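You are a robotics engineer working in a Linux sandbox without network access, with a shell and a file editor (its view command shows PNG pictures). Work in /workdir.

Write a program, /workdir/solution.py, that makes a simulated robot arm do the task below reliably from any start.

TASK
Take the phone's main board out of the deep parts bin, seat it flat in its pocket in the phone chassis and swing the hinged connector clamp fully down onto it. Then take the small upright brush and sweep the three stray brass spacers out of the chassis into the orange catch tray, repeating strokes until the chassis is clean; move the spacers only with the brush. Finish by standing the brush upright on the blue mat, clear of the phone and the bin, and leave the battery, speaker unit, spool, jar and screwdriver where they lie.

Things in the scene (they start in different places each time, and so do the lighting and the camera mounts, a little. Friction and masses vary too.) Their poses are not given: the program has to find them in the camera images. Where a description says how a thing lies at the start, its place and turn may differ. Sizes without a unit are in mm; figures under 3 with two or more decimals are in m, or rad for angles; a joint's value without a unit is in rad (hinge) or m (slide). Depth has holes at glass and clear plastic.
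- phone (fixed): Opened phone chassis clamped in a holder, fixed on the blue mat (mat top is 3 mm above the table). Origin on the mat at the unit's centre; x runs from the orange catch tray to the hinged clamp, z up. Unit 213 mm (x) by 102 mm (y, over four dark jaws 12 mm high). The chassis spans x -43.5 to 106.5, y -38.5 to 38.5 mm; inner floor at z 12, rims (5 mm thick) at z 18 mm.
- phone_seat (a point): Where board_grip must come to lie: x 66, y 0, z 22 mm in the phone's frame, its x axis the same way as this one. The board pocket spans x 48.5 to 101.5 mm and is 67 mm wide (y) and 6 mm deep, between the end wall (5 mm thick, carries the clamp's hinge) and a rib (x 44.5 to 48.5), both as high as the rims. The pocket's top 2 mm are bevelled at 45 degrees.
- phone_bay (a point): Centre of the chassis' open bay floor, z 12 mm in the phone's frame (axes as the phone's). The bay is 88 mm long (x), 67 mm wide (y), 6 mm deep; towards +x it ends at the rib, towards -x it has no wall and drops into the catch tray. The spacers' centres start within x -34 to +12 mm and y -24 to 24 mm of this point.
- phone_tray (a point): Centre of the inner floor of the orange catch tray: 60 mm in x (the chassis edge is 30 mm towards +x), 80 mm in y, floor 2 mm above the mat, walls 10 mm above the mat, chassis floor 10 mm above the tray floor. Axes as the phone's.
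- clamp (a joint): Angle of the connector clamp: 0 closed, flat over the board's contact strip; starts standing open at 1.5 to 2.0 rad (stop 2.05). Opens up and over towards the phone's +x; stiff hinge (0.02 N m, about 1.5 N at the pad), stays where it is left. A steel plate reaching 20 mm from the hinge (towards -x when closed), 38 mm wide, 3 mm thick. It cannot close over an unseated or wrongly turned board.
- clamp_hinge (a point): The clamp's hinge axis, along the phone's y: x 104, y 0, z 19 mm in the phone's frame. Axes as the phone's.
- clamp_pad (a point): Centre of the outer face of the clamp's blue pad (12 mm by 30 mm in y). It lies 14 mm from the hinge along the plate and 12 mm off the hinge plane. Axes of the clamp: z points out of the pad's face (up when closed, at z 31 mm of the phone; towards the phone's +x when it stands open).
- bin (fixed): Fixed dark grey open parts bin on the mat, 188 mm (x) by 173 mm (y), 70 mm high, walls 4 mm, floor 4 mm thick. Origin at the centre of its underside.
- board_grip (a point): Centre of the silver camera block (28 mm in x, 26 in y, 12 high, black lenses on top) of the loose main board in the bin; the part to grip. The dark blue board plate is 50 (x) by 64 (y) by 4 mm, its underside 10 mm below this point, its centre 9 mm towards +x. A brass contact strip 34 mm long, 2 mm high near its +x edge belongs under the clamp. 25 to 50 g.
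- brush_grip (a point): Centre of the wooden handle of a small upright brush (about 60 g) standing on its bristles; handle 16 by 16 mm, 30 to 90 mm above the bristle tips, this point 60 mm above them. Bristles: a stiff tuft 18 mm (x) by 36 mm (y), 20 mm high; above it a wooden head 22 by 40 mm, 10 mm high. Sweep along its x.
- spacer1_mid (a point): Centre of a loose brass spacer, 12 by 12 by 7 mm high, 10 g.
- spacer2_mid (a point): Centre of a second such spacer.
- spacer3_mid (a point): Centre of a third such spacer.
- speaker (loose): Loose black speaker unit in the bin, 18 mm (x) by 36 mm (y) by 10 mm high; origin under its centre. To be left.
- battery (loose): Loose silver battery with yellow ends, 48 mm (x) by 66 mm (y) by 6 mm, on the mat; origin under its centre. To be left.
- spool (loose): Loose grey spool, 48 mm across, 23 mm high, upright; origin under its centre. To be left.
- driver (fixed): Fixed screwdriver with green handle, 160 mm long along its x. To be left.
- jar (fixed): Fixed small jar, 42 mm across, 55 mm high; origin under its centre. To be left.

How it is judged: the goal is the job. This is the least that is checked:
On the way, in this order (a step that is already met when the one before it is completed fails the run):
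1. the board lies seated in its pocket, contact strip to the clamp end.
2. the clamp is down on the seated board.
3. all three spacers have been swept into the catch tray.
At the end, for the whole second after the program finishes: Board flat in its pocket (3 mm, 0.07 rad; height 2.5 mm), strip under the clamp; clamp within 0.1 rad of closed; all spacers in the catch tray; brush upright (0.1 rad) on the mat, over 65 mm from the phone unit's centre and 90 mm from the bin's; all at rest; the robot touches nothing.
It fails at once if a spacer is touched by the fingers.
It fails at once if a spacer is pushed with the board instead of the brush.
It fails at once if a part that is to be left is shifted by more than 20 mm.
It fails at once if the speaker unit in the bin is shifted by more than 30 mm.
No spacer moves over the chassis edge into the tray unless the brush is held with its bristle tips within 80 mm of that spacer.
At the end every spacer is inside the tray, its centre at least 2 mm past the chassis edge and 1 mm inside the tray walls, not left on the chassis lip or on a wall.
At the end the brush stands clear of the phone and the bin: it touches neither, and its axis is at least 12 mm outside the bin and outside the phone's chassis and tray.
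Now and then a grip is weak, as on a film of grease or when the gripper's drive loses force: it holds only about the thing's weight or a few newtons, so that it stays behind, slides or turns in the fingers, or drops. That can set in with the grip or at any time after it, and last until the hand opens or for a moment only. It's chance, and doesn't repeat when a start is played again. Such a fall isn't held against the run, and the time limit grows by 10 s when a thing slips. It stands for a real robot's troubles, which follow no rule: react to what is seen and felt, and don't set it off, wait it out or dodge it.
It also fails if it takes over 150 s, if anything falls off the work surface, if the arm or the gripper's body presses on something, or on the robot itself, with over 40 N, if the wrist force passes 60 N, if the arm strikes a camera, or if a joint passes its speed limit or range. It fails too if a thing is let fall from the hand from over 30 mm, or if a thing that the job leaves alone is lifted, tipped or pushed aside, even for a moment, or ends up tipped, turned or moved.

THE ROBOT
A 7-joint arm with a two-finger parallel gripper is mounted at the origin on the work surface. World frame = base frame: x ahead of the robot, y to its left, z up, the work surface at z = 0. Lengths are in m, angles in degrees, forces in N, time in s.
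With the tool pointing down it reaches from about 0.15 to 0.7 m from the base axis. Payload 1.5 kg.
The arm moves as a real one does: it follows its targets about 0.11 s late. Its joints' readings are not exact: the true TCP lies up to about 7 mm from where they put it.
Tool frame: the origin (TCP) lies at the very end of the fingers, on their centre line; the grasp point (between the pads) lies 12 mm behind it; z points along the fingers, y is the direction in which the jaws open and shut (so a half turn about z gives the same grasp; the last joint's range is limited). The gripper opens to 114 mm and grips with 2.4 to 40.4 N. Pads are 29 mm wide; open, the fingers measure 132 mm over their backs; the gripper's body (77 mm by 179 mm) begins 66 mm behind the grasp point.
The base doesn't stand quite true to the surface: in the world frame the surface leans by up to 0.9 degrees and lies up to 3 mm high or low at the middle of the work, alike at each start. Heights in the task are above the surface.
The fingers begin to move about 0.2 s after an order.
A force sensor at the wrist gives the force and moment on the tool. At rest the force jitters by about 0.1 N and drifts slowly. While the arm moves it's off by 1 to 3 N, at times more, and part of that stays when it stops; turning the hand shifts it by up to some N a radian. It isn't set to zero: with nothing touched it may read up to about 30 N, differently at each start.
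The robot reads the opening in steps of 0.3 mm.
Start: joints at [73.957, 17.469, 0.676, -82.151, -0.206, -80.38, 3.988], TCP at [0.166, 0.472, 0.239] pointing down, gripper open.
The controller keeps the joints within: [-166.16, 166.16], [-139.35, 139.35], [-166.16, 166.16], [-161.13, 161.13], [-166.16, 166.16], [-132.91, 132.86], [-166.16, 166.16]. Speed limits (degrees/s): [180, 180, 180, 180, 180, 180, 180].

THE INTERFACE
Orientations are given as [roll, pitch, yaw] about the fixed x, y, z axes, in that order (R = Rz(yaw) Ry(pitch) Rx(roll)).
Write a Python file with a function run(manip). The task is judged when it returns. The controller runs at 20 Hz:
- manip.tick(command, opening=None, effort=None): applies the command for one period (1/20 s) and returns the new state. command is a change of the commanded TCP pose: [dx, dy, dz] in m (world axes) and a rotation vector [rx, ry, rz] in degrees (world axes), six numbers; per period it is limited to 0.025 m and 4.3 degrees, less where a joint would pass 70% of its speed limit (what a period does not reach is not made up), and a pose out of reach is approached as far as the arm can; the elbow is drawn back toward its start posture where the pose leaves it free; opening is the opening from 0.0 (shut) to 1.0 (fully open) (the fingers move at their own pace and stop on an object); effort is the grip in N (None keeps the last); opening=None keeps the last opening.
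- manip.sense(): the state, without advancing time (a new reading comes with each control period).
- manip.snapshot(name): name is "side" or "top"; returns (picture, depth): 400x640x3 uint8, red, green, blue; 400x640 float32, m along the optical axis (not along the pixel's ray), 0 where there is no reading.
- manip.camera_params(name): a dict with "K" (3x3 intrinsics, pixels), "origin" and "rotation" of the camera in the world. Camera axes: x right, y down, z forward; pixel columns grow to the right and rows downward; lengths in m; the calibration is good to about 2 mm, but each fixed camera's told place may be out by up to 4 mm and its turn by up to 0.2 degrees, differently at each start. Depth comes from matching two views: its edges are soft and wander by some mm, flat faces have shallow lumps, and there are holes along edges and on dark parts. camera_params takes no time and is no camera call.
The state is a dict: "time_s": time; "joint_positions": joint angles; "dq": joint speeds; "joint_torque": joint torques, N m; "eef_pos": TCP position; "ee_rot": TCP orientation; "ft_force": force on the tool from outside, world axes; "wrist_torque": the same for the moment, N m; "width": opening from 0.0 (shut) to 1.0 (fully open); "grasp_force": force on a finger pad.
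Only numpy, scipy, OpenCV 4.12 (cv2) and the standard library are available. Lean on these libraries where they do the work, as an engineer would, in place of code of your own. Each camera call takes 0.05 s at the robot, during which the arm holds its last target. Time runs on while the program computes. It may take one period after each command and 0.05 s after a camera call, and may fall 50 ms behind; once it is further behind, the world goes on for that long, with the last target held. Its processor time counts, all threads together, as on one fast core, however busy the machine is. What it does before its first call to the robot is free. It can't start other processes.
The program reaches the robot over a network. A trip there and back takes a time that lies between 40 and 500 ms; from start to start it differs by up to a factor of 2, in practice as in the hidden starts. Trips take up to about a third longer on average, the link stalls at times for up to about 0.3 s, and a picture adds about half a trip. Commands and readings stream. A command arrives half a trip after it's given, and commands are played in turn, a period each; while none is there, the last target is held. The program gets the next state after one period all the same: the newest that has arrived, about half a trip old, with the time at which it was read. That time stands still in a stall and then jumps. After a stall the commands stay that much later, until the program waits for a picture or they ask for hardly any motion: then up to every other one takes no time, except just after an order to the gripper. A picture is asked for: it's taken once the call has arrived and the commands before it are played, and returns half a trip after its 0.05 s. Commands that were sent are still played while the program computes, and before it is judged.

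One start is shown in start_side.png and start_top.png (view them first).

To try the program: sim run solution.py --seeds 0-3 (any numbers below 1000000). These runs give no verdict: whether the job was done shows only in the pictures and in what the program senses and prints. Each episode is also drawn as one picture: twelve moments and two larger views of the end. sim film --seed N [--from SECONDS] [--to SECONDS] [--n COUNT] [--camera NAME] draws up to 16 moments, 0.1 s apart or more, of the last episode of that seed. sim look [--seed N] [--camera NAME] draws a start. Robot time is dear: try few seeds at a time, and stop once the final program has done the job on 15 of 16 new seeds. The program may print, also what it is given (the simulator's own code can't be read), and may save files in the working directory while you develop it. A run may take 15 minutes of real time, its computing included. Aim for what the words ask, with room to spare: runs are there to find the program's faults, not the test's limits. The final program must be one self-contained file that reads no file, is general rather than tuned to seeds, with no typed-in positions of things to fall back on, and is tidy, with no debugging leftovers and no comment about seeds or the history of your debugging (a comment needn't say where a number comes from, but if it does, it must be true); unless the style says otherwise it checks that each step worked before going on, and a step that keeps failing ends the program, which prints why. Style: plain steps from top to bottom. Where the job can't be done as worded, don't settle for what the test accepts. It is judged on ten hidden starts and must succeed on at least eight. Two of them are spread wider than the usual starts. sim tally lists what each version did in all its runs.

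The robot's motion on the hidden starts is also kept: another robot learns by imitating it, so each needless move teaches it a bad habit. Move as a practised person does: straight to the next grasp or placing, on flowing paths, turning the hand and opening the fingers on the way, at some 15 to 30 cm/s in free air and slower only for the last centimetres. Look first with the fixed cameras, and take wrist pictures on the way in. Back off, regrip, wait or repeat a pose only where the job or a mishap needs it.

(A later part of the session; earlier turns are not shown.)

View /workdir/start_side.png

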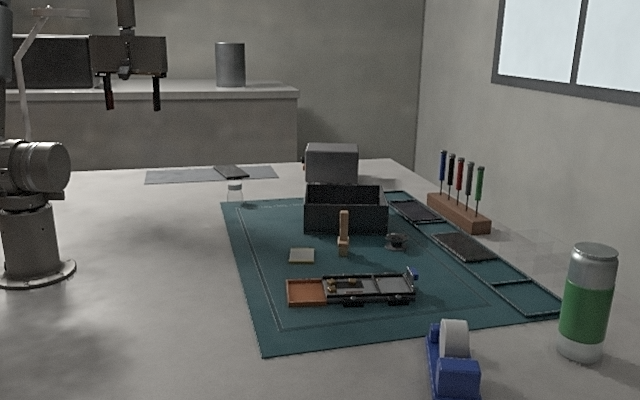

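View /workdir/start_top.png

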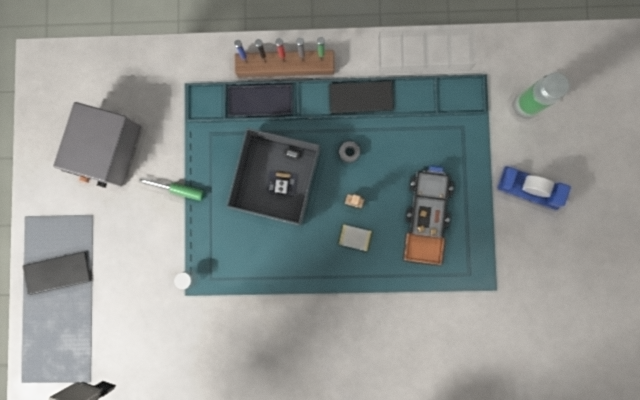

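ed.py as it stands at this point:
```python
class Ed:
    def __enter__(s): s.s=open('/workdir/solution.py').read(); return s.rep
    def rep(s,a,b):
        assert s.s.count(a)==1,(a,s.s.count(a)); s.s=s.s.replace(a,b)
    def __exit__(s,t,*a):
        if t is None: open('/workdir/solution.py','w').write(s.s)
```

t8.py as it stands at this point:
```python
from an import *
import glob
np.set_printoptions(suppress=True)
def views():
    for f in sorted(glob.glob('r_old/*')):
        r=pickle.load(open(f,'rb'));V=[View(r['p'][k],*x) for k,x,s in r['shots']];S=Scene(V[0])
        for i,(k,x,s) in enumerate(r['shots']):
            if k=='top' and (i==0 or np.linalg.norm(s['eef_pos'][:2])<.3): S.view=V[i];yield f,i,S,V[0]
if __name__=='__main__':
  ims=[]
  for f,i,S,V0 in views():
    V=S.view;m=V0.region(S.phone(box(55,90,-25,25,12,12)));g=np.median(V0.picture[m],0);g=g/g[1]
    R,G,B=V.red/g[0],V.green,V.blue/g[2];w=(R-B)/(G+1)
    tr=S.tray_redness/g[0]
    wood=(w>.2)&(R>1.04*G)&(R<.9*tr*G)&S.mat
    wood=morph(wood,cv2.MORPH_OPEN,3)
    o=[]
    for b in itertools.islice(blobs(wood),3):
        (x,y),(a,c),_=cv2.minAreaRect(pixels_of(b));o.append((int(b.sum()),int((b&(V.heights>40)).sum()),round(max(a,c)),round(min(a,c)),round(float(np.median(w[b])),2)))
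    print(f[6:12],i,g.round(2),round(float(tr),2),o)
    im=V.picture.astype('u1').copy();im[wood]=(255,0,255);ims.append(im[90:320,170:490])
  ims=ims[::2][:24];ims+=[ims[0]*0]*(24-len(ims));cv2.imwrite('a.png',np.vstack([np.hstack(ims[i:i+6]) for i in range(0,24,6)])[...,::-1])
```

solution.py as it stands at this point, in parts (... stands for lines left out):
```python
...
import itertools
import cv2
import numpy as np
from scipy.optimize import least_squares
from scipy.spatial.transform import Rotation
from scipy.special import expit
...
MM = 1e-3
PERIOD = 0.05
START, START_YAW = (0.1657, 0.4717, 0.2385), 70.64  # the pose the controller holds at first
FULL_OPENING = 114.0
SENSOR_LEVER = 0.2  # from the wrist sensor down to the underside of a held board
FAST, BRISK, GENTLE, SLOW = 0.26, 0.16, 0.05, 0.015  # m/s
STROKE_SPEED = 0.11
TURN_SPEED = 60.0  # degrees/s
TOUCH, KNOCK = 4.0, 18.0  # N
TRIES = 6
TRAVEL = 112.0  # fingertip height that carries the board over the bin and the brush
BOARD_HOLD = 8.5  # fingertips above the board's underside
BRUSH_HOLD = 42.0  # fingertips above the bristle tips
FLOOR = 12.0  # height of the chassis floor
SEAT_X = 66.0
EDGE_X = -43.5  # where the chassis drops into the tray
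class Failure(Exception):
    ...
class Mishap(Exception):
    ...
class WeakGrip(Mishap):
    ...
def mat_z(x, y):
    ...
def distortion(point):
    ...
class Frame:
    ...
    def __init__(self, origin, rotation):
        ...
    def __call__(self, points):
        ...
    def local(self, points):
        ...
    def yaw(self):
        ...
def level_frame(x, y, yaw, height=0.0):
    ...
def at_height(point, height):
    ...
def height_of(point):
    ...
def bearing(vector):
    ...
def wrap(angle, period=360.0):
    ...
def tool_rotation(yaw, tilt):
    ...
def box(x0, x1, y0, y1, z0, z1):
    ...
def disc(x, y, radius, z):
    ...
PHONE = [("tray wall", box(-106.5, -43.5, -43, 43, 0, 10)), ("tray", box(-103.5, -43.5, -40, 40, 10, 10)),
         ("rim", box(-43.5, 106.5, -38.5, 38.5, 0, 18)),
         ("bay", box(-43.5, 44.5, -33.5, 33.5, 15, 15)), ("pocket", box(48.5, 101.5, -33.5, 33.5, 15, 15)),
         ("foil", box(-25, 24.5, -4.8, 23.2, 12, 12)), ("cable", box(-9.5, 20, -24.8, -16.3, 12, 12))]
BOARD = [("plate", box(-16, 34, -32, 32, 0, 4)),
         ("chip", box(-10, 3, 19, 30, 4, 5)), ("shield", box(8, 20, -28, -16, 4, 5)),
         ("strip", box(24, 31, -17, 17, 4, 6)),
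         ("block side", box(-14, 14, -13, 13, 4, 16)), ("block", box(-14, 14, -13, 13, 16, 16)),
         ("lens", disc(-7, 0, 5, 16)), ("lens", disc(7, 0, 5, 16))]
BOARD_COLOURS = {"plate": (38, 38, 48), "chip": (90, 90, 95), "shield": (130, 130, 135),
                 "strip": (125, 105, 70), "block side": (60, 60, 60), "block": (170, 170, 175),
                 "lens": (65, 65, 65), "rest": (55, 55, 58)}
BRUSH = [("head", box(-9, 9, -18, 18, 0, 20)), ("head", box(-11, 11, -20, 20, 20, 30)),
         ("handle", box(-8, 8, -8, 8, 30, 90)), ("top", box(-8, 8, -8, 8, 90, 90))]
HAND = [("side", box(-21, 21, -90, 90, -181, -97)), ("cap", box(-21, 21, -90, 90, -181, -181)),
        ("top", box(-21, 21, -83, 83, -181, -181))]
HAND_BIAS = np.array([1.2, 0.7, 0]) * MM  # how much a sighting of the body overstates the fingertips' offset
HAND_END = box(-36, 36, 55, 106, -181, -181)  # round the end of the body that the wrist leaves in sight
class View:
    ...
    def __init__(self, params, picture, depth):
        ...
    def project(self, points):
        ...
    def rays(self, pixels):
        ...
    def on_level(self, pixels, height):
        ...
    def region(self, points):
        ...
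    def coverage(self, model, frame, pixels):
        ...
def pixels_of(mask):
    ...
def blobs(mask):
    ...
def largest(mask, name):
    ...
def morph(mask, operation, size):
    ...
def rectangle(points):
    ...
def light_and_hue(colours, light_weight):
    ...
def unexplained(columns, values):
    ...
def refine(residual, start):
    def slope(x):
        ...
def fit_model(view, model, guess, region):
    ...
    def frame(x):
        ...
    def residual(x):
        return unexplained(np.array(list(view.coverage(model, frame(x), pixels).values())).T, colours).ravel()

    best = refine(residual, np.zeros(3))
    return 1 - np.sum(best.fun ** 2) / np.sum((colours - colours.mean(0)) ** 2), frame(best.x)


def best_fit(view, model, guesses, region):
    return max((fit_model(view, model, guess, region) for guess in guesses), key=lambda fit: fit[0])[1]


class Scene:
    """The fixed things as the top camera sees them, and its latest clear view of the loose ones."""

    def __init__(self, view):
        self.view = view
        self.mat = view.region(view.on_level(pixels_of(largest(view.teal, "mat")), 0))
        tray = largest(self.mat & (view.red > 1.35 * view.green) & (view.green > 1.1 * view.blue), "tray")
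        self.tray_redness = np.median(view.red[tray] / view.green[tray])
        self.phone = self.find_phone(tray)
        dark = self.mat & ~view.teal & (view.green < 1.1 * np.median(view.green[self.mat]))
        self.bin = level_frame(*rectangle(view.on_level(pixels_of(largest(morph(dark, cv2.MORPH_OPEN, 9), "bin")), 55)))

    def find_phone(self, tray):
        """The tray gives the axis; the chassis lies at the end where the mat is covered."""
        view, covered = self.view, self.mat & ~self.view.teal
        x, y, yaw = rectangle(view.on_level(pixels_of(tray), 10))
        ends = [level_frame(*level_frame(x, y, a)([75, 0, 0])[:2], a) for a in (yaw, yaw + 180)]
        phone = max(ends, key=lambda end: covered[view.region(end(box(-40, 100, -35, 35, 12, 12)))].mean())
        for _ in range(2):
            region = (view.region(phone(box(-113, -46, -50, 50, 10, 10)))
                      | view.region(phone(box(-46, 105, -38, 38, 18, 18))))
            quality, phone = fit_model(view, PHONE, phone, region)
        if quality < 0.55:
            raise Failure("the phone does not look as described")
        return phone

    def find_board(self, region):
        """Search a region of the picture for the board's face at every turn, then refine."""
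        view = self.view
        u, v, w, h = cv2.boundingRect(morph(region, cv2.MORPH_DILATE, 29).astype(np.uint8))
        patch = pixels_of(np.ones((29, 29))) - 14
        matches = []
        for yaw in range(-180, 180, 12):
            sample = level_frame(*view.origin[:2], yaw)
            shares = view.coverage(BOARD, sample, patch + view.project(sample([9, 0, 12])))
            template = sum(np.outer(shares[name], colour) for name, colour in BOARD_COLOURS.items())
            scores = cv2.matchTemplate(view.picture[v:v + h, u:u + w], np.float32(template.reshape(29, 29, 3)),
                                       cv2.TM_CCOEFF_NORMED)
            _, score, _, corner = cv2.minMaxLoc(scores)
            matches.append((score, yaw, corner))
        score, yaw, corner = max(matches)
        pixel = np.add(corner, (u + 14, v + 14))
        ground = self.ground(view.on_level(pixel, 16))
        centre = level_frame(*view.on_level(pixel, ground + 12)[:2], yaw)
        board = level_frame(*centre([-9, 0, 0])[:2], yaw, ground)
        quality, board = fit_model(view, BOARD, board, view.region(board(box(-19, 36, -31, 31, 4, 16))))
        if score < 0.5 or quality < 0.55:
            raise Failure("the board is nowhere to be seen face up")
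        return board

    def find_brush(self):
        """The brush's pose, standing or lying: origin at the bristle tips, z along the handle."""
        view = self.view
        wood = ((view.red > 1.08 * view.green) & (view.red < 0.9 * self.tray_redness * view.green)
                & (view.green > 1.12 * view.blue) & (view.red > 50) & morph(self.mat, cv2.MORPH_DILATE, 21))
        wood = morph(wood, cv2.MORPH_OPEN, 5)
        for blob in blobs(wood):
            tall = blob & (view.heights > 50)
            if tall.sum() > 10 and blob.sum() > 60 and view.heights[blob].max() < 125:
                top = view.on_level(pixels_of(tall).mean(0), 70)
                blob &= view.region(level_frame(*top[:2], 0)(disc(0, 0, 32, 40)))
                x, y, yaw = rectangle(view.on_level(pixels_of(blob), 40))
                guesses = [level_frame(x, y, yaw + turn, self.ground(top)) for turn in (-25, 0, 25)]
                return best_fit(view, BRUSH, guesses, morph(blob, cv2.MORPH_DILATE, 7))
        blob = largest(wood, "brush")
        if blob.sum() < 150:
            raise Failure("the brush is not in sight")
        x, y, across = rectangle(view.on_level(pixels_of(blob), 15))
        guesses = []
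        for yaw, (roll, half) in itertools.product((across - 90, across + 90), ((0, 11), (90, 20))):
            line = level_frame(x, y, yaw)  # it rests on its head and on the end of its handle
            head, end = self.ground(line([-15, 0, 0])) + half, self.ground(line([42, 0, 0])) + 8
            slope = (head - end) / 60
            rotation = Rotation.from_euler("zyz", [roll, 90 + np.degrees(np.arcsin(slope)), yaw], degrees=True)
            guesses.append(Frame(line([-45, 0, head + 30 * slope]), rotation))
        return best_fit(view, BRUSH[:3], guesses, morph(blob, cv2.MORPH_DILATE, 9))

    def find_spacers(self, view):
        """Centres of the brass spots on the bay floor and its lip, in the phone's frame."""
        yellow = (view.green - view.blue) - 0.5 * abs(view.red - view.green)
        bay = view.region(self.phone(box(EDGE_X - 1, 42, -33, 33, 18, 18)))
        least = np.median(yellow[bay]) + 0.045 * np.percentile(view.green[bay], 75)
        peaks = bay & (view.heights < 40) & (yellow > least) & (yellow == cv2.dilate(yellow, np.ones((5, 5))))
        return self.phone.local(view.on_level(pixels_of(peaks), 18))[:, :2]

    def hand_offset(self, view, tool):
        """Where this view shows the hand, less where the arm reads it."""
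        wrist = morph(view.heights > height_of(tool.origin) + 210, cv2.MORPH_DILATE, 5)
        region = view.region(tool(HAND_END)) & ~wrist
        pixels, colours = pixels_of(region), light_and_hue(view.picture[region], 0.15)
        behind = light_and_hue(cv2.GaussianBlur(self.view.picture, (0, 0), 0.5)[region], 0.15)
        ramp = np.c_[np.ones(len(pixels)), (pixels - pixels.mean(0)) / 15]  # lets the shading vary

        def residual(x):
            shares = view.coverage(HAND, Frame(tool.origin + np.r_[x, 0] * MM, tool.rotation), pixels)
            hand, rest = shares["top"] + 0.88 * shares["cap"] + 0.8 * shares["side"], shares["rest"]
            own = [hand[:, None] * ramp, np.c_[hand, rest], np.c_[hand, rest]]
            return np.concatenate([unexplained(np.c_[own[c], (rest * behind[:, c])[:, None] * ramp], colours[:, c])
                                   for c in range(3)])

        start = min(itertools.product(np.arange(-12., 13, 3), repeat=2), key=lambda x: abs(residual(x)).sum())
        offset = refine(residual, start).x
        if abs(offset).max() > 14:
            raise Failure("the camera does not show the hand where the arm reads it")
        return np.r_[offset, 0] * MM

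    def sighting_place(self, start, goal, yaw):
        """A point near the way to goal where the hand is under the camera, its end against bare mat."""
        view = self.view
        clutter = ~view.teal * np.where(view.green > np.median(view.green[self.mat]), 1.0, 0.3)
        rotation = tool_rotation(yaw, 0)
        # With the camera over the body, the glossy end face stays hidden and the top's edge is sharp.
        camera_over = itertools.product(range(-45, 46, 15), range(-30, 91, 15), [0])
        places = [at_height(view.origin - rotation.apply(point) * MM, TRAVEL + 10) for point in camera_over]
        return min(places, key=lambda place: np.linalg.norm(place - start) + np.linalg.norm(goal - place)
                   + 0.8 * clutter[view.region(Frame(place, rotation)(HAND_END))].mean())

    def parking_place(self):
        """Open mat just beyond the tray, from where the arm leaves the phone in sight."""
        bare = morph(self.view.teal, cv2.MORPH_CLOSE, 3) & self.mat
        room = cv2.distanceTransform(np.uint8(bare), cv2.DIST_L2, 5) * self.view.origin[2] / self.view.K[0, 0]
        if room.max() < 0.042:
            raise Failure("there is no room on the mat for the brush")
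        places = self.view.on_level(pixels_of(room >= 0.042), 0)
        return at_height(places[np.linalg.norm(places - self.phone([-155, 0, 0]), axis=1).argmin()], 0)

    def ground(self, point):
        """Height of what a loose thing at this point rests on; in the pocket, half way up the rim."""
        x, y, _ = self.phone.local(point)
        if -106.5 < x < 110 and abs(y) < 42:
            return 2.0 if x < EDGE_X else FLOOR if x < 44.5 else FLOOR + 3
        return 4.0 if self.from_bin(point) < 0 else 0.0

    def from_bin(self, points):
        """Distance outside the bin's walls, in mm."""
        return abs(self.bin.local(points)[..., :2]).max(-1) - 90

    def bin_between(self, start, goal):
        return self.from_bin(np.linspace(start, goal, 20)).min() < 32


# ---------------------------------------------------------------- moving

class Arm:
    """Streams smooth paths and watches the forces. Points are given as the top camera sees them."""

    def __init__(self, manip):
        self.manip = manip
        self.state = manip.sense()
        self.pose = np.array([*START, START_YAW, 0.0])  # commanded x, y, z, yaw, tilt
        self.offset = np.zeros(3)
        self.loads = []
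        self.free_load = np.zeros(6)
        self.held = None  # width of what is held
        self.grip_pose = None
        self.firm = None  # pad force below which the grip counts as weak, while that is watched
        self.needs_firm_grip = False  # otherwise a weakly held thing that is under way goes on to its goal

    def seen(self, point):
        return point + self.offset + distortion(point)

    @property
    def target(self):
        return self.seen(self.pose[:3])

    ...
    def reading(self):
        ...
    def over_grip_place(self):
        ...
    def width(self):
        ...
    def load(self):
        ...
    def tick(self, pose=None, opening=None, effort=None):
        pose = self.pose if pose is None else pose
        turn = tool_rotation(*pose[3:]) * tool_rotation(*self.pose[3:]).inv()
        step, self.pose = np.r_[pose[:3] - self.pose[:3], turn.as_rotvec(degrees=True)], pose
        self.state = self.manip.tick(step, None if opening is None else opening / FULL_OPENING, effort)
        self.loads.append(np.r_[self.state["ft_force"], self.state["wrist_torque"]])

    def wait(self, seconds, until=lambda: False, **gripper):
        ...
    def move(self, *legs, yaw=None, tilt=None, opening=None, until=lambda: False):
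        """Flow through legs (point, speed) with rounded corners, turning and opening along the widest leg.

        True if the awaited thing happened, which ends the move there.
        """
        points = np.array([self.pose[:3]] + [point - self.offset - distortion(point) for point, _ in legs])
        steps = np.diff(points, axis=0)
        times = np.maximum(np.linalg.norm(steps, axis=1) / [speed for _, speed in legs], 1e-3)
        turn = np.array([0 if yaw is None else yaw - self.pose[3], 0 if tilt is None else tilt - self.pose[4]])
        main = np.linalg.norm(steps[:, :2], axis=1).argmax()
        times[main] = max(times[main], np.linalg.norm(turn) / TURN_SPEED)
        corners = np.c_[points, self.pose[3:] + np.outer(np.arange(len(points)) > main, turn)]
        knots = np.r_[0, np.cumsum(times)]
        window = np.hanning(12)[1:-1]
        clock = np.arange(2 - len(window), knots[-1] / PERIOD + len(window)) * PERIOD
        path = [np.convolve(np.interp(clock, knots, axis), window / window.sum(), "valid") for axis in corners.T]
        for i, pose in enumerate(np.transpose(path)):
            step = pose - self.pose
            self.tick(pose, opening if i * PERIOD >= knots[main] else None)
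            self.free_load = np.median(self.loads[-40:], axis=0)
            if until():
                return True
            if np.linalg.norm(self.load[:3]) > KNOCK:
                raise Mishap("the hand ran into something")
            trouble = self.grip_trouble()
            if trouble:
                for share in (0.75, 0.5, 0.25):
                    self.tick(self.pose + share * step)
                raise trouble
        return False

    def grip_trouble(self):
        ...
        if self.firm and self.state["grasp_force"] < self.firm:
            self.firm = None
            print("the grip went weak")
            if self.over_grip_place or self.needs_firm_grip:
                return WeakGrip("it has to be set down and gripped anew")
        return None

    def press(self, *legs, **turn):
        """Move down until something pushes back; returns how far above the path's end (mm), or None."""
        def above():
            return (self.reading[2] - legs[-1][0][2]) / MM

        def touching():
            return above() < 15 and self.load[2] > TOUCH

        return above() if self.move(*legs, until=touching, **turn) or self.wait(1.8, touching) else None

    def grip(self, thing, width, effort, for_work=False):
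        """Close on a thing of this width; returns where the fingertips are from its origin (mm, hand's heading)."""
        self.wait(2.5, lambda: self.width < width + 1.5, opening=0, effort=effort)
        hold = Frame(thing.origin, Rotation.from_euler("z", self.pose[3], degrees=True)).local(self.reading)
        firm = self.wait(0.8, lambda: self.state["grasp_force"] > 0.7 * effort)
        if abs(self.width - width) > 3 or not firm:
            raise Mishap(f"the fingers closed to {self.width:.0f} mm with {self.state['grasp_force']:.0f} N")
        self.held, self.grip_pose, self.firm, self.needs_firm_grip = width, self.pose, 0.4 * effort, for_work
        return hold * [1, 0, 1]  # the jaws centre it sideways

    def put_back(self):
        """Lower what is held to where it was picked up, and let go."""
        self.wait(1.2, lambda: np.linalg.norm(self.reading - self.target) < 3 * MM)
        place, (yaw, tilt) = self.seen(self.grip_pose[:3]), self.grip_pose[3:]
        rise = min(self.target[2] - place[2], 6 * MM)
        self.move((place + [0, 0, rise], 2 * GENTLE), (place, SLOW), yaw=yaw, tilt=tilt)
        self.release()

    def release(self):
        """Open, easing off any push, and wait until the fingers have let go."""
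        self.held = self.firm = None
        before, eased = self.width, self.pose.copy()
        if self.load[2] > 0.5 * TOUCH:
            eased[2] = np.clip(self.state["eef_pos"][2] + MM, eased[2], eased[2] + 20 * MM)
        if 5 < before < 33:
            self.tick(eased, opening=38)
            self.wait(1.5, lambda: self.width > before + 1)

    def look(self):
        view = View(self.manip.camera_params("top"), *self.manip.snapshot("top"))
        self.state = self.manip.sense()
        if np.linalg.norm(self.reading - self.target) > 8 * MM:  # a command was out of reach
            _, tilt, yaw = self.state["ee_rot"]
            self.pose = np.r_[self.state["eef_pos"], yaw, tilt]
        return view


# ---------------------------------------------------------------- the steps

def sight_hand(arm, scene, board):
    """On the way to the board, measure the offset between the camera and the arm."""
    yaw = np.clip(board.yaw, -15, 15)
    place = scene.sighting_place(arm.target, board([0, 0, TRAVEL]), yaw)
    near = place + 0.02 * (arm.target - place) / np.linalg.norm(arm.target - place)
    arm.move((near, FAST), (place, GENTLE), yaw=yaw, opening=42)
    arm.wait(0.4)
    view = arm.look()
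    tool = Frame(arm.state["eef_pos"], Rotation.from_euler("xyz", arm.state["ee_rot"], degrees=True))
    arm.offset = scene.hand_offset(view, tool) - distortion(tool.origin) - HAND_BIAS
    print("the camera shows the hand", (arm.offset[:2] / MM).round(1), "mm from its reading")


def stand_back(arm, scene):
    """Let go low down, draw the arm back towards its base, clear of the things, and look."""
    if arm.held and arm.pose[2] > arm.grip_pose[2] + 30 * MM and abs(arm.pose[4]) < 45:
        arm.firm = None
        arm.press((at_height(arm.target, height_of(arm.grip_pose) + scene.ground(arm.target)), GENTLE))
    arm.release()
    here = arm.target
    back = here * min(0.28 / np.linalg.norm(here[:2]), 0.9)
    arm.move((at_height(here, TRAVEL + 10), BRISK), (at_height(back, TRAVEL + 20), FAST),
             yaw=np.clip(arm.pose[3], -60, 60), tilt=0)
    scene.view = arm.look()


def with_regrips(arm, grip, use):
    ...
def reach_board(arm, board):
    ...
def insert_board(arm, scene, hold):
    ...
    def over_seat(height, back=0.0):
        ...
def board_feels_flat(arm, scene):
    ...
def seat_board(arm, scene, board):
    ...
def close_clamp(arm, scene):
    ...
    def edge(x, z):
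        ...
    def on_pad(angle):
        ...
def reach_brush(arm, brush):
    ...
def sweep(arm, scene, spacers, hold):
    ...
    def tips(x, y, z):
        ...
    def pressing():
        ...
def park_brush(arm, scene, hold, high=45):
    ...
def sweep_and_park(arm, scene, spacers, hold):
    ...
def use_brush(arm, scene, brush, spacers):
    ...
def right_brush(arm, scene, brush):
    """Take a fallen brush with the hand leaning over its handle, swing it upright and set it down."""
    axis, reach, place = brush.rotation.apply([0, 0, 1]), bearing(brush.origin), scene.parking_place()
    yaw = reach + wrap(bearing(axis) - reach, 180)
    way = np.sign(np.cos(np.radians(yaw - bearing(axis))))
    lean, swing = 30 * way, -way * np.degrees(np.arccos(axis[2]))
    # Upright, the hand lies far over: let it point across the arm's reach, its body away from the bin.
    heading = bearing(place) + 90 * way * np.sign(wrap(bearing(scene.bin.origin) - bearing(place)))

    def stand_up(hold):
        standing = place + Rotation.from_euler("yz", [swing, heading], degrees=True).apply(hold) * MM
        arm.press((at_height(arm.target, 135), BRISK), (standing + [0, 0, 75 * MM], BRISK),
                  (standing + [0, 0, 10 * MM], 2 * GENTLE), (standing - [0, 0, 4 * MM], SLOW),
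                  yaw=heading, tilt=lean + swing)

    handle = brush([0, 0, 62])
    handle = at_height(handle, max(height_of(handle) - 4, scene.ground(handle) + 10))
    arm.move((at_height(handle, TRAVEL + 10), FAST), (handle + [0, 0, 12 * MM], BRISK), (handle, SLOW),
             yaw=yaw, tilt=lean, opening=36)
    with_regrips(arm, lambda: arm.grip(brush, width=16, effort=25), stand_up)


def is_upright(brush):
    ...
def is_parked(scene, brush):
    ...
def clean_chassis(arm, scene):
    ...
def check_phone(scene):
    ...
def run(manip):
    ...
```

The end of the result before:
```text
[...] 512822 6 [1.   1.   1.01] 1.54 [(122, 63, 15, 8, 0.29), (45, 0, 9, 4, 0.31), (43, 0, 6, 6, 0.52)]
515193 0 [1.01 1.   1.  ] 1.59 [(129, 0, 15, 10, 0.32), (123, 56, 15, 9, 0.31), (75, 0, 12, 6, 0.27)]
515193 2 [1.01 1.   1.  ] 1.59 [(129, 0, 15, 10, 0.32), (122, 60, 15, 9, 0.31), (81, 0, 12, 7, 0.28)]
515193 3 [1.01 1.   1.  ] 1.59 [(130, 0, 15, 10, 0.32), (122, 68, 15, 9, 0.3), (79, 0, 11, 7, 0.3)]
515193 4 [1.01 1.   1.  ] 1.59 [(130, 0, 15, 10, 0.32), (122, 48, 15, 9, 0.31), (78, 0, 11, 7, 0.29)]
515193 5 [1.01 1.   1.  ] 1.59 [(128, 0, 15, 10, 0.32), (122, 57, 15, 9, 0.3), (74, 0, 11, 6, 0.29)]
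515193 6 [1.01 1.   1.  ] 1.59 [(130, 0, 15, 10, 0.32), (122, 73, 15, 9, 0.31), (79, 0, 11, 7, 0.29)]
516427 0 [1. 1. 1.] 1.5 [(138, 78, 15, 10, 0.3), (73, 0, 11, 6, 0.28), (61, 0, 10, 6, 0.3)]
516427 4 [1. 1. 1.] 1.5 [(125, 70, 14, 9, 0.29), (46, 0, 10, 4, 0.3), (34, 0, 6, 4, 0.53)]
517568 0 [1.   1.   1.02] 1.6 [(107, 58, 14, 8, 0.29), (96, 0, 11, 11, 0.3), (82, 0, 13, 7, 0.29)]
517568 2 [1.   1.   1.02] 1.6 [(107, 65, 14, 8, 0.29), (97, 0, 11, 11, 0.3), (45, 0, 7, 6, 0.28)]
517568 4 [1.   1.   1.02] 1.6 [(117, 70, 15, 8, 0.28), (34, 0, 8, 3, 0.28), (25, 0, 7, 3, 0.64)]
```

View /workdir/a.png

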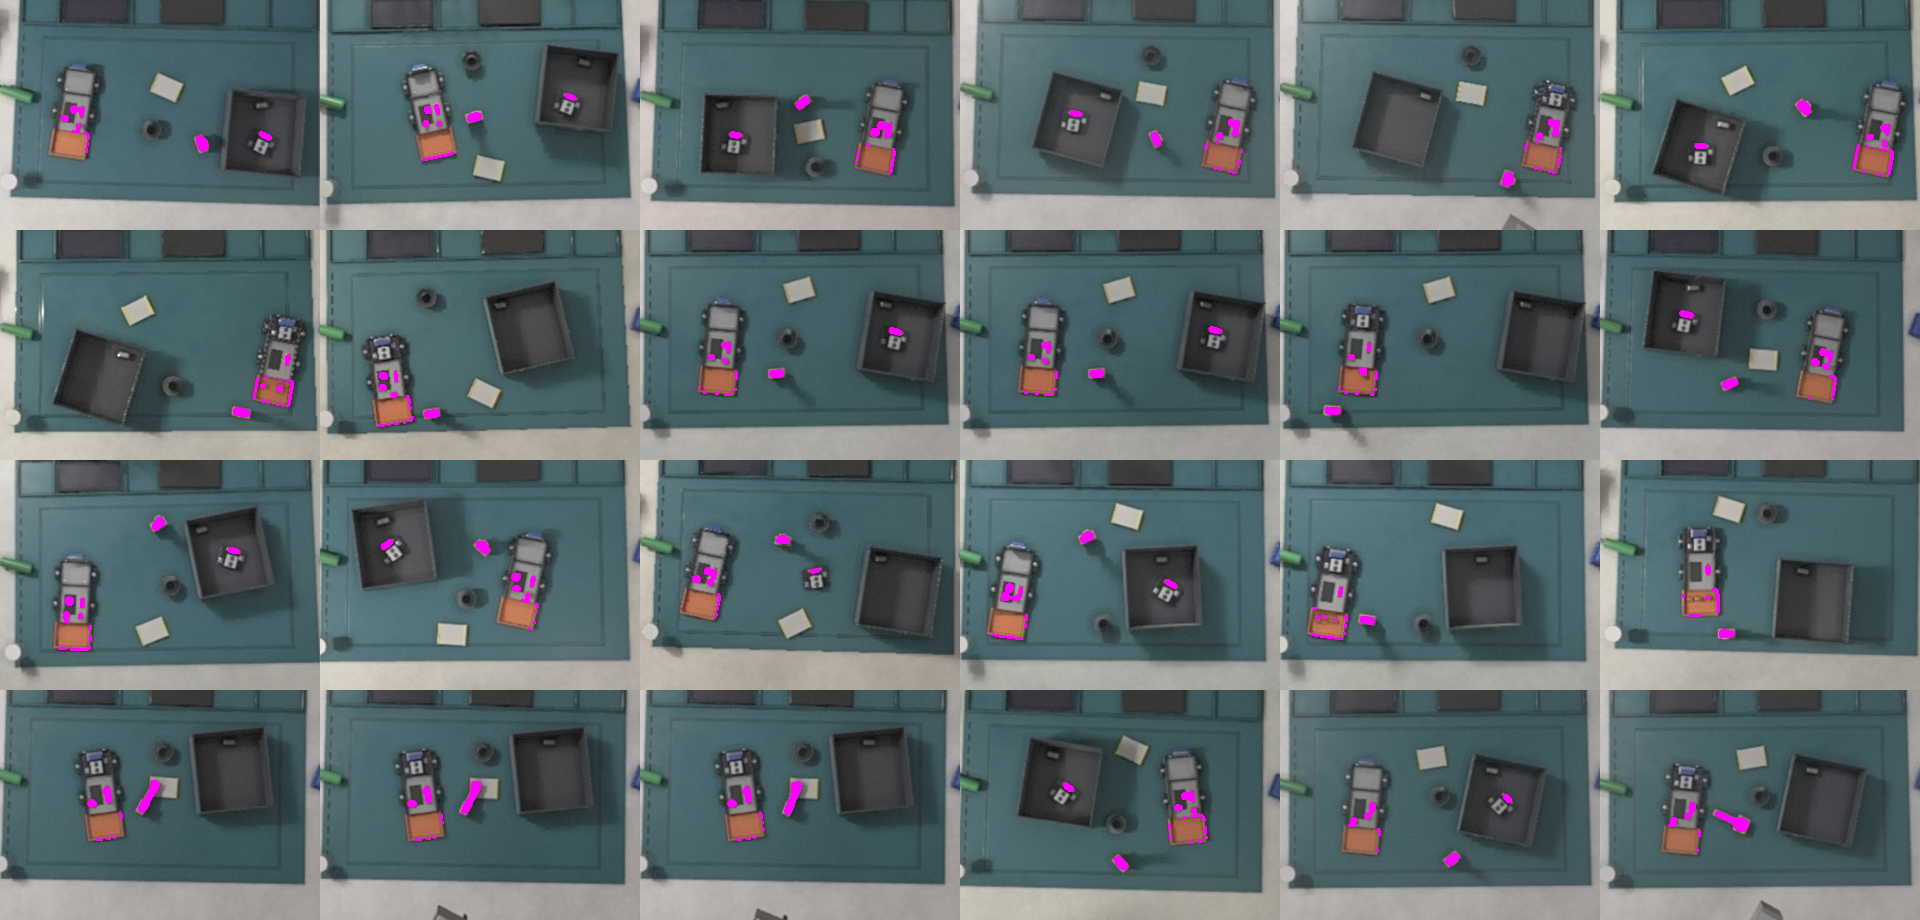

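```bash
cd /workdir; python3 - <<'E'
from ed import *
s=open('solution.py').read()
a=s.index('    def find_brush');b=s.index('    def find_spacers')
s=s[:a]+'''    def find_brush(self):
        """The brush's pose, standing or lying: origin at the bristle tips, z along the handle."""
        view = self.view
        wood = (self.mat & (view.red - view.blue > 0.2 * view.green)
                & (view.red > 1.04 * view.green) & (view.red < 0.9 * self.tray_redness * view.green))
        # Brass and the tray's edge have much the same hue, so on the phone colour counts for less than height.
        tall, on_phone = view.heights > 40, view.region(self.phone(box(-112, 107, -48, 48, 10, 10)))
        evidence = np.where(on_phone, 0.3, 1.0) + 3 * tall
        blob = max(itertools.islice(blobs(morph(wood, cv2.MORPH_OPEN, 3)), 8), key=lambda b: evidence[b].sum())
        if evidence[blob].sum() < 75:
            raise Failure("the brush is not in sight")
        if (blob & tall).sum() < 20 and max(cv2.minAreaRect(pixels_of(blob))[1]) > 26:
            return self.lying_brush(blob)
        if (blob & on_phone & tall).any():
            blob = blob & morph(blob & tall, cv2.MORPH_DILATE, 11)
        x, y, yaw = rectangle(view.on_level(pixels_of(blob), 40))
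        fits = [fit_model(view, BRUSH, level_frame(x, y, yaw + turn, self.ground(at_height((x, y), 0))),
                          morph(blob, cv2.MORPH_DILATE, 9)) for turn in (-25, 0, 25)]
        return max(fits, key=lambda fit: fit[0])[1]

    def lying_brush(self, blob):
        """A fallen brush rests on its head, which is the wider and higher end, and on the tip of its handle."""
        points, heights = self.view.on_level(pixels_of(blob), 20), self.view.heights[blob]
        line = level_frame(*points.mean(0)[:2], bearing(np.linalg.eigh(np.cov(points[:, :2].T))[1][:, 1]))
        along, across, _ = line.local(points).T
        middle = (along.min() + along.max()) / 2
        ends = [along < middle - 18, along > middle + 18]
        head = np.argmax([np.ptp(across[end]) / 2 + np.percentile(heights[end], 75) for end in ends])
        roll, half = (0, 11) if np.ptp(across[ends[head]]) > 28 else (90, 20)
        line = level_frame(*line([middle, 0, 0])[:2], line.yaw + 180 * head)
        at_head, at_tip = self.ground(line([-15, 0, 0])) + half, self.ground(line([42, 0, 0])) + 8
        slope = (at_head - at_tip) / 60
        rotation = Rotation.from_euler("zyz", [roll, 90 + np.degrees(np.arcsin(slope)), line.yaw], degrees=True)
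        return Frame(line([-45, 0, at_head + 30 * slope]), rotation)

'''+s[b:]
a=s.index('def best_fit');b=s.index('class Scene')
s=s[:a]+s[b:]
a=s.index('    def press');b=s.index('    def grip(')
s=s[:a]+'''    def press(self, *legs, **turn):
        """Move until something pushes back on the last leg; returns how far above its end (mm), or None."""
        def above():
            return (self.reading[2] - legs[-1][0][2]) / MM

        def touching():
            return self.on_last_leg and above() < 15 and self.load[2] > TOUCH

        if not (self.move(*legs, until=touching, **turn) or self.wait(1.8, touching)):
            return None
        gap = above()
        self.ease_off()
        return gap

    def ease_off(self):
        """Bring the target up to where the hand was stopped, so that the push does not keep growing."""
        rise = np.clip(self.state["eef_pos"][2] - self.pose[2], 0, 20 * MM)
        self.tick(self.pose + [0, 0, rise, 0, 0])

'''+s[b:]
a=s.index('    def release');b=s.index('# ---------------------------------------------------------------- the steps')
s=s[:a]+'''    def release(self):
        """Open, and wait until the fingers have let go."""
        self.held = self.firm = None
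        before = self.width
        if 5 < before < 33:
            self.wait(1.5, lambda: self.width > before + 1, opening=38)

    def look(self):
        view = View(self.manip.camera_params("top"), *self.manip.snapshot("top"))
        self.state = self.manip.sense()
        return view

    def catch_up(self):
        """In free air: if the arm could not follow some command, go on from where it is."""
        def arrived():
            return (np.linalg.norm(self.reading - self.target) < 2 * MM
                    and (self.tool.rotation * self.rotation.inv()).magnitude() < np.radians(0.7))

        if not arrived() and not self.wait(1.5, arrived):
            _, tilt, yaw = self.state["ee_rot"]
            self.pose, self.rotation = np.r_[self.state["eef_pos"], yaw, tilt], self.tool.rotation


'''+s[b:]
open('solution.py','w').write(s)
with Ed() as rep:
    rep('''        self.offset = np.zeros(3)
''','''        self.rotation = tool_rotation(START_YAW, 0)
        self.on_last_leg = False
        self.offset = np.zeros(3)
''')
    rep('''        turn = tool_rotation(*pose[3:]) * tool_rotation(*self.pose[3:]).inv()
        step, self.pose = np.r_[pose[:3] - self.pose[:3], turn.as_rotvec(degrees=True)], pose
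''','''        rotation = tool_rotation(*pose[3:])
        step = np.r_[pose[:3] - self.pose[:3], (rotation * self.rotation.inv()).as_rotvec(degrees=True)]
        self.pose, self.rotation = pose, rotation
''')
    rep('''    @property
    def target(self):''','''    @property
    def tool(self):
        return Frame(self.state["eef_pos"], Rotation.from_euler("xyz", self.state["ee_rot"], degrees=True))

    @property
    def target(self):''')
    rep('''            self.free_load = np.median(self.loads[-40:], axis=0)
''','''            self.free_load = np.median(self.loads[-40:], axis=0)
            self.on_last_leg = i * PERIOD >= knots[-2]
''')
    rep('''    tool = Frame(arm.state["eef_pos"], Rotation.from_euler("xyz", arm.state["ee_rot"], degrees=True))
    arm.offset = scene.hand_offset(view, tool) - distortion(tool.origin) - HAND_BIAS
''','''    arm.offset = scene.hand_offset(view, arm.tool) - distortion(arm.tool.origin) - HAND_BIAS
''')
    rep('''    print("the camera shows the hand", (arm.offset[:2] / MM).round(1), "mm from its reading")
''','''    print("hand: seen", (arm.offset[:2] / MM).round(1), "mm from its reading")
    arm.catch_up()
''')
    rep('''    scene.view = arm.look()
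''','''    scene.view = arm.look()
    arm.catch_up()
''')
    rep('''    arm.move((at_height(handle, TRAVEL + 10), FAST), (handle + [0, 0, 12 * MM], BRISK), (handle, SLOW),
             yaw=yaw, tilt=lean, opening=36)
''','''    arm.move((at_height(handle, TRAVEL + 10), FAST), (handle + [0, 0, 40 * MM], BRISK), yaw=yaw, tilt=lean, opening=36)
    arm.catch_up()
    if np.linalg.norm((arm.target - handle)[:2]) > 15 * MM:
        raise Failure("the fallen brush is out of reach")
    arm.press((handle + [0, 0, 14 * MM], GENTLE), (handle, SLOW), yaw=yaw, tilt=lean)
''')
    rep('''            if np.linalg.norm(self.load[:3]) > KNOCK:
                raise''','''            if np.linalg.norm(self.load[:3]) > KNOCK and i * PERIOD > 1.0:  # earlier readings are from before it
                self.ease_off()
                raise''')
E
cat > t9.py <<'E'
from t8 import *
ims=[]
for f,i,S,V0 in views():
    b=S.find_brush();V=S.view
    o=V.project(b([0,0,45])).round().astype(int)-25;im=cv2.resize(V.picture[o[1]:o[1]+51,o[0]:o[0]+51].astype('u1'),None,fx=4,fy=4,interpolation=cv2.INTER_CUBIC);draw(V,im,b,BRUSH[1:],o,4);ims.append(im)
while len(ims)%10: ims.append(ims[0]*0)
cv2.imwrite('a.png',np.vstack([np.hstack(ims[i:i+10]) for i in range(0,len(ims),10)])[...,::-1])
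E
python3 t9.py
```

View /workdir/a.png

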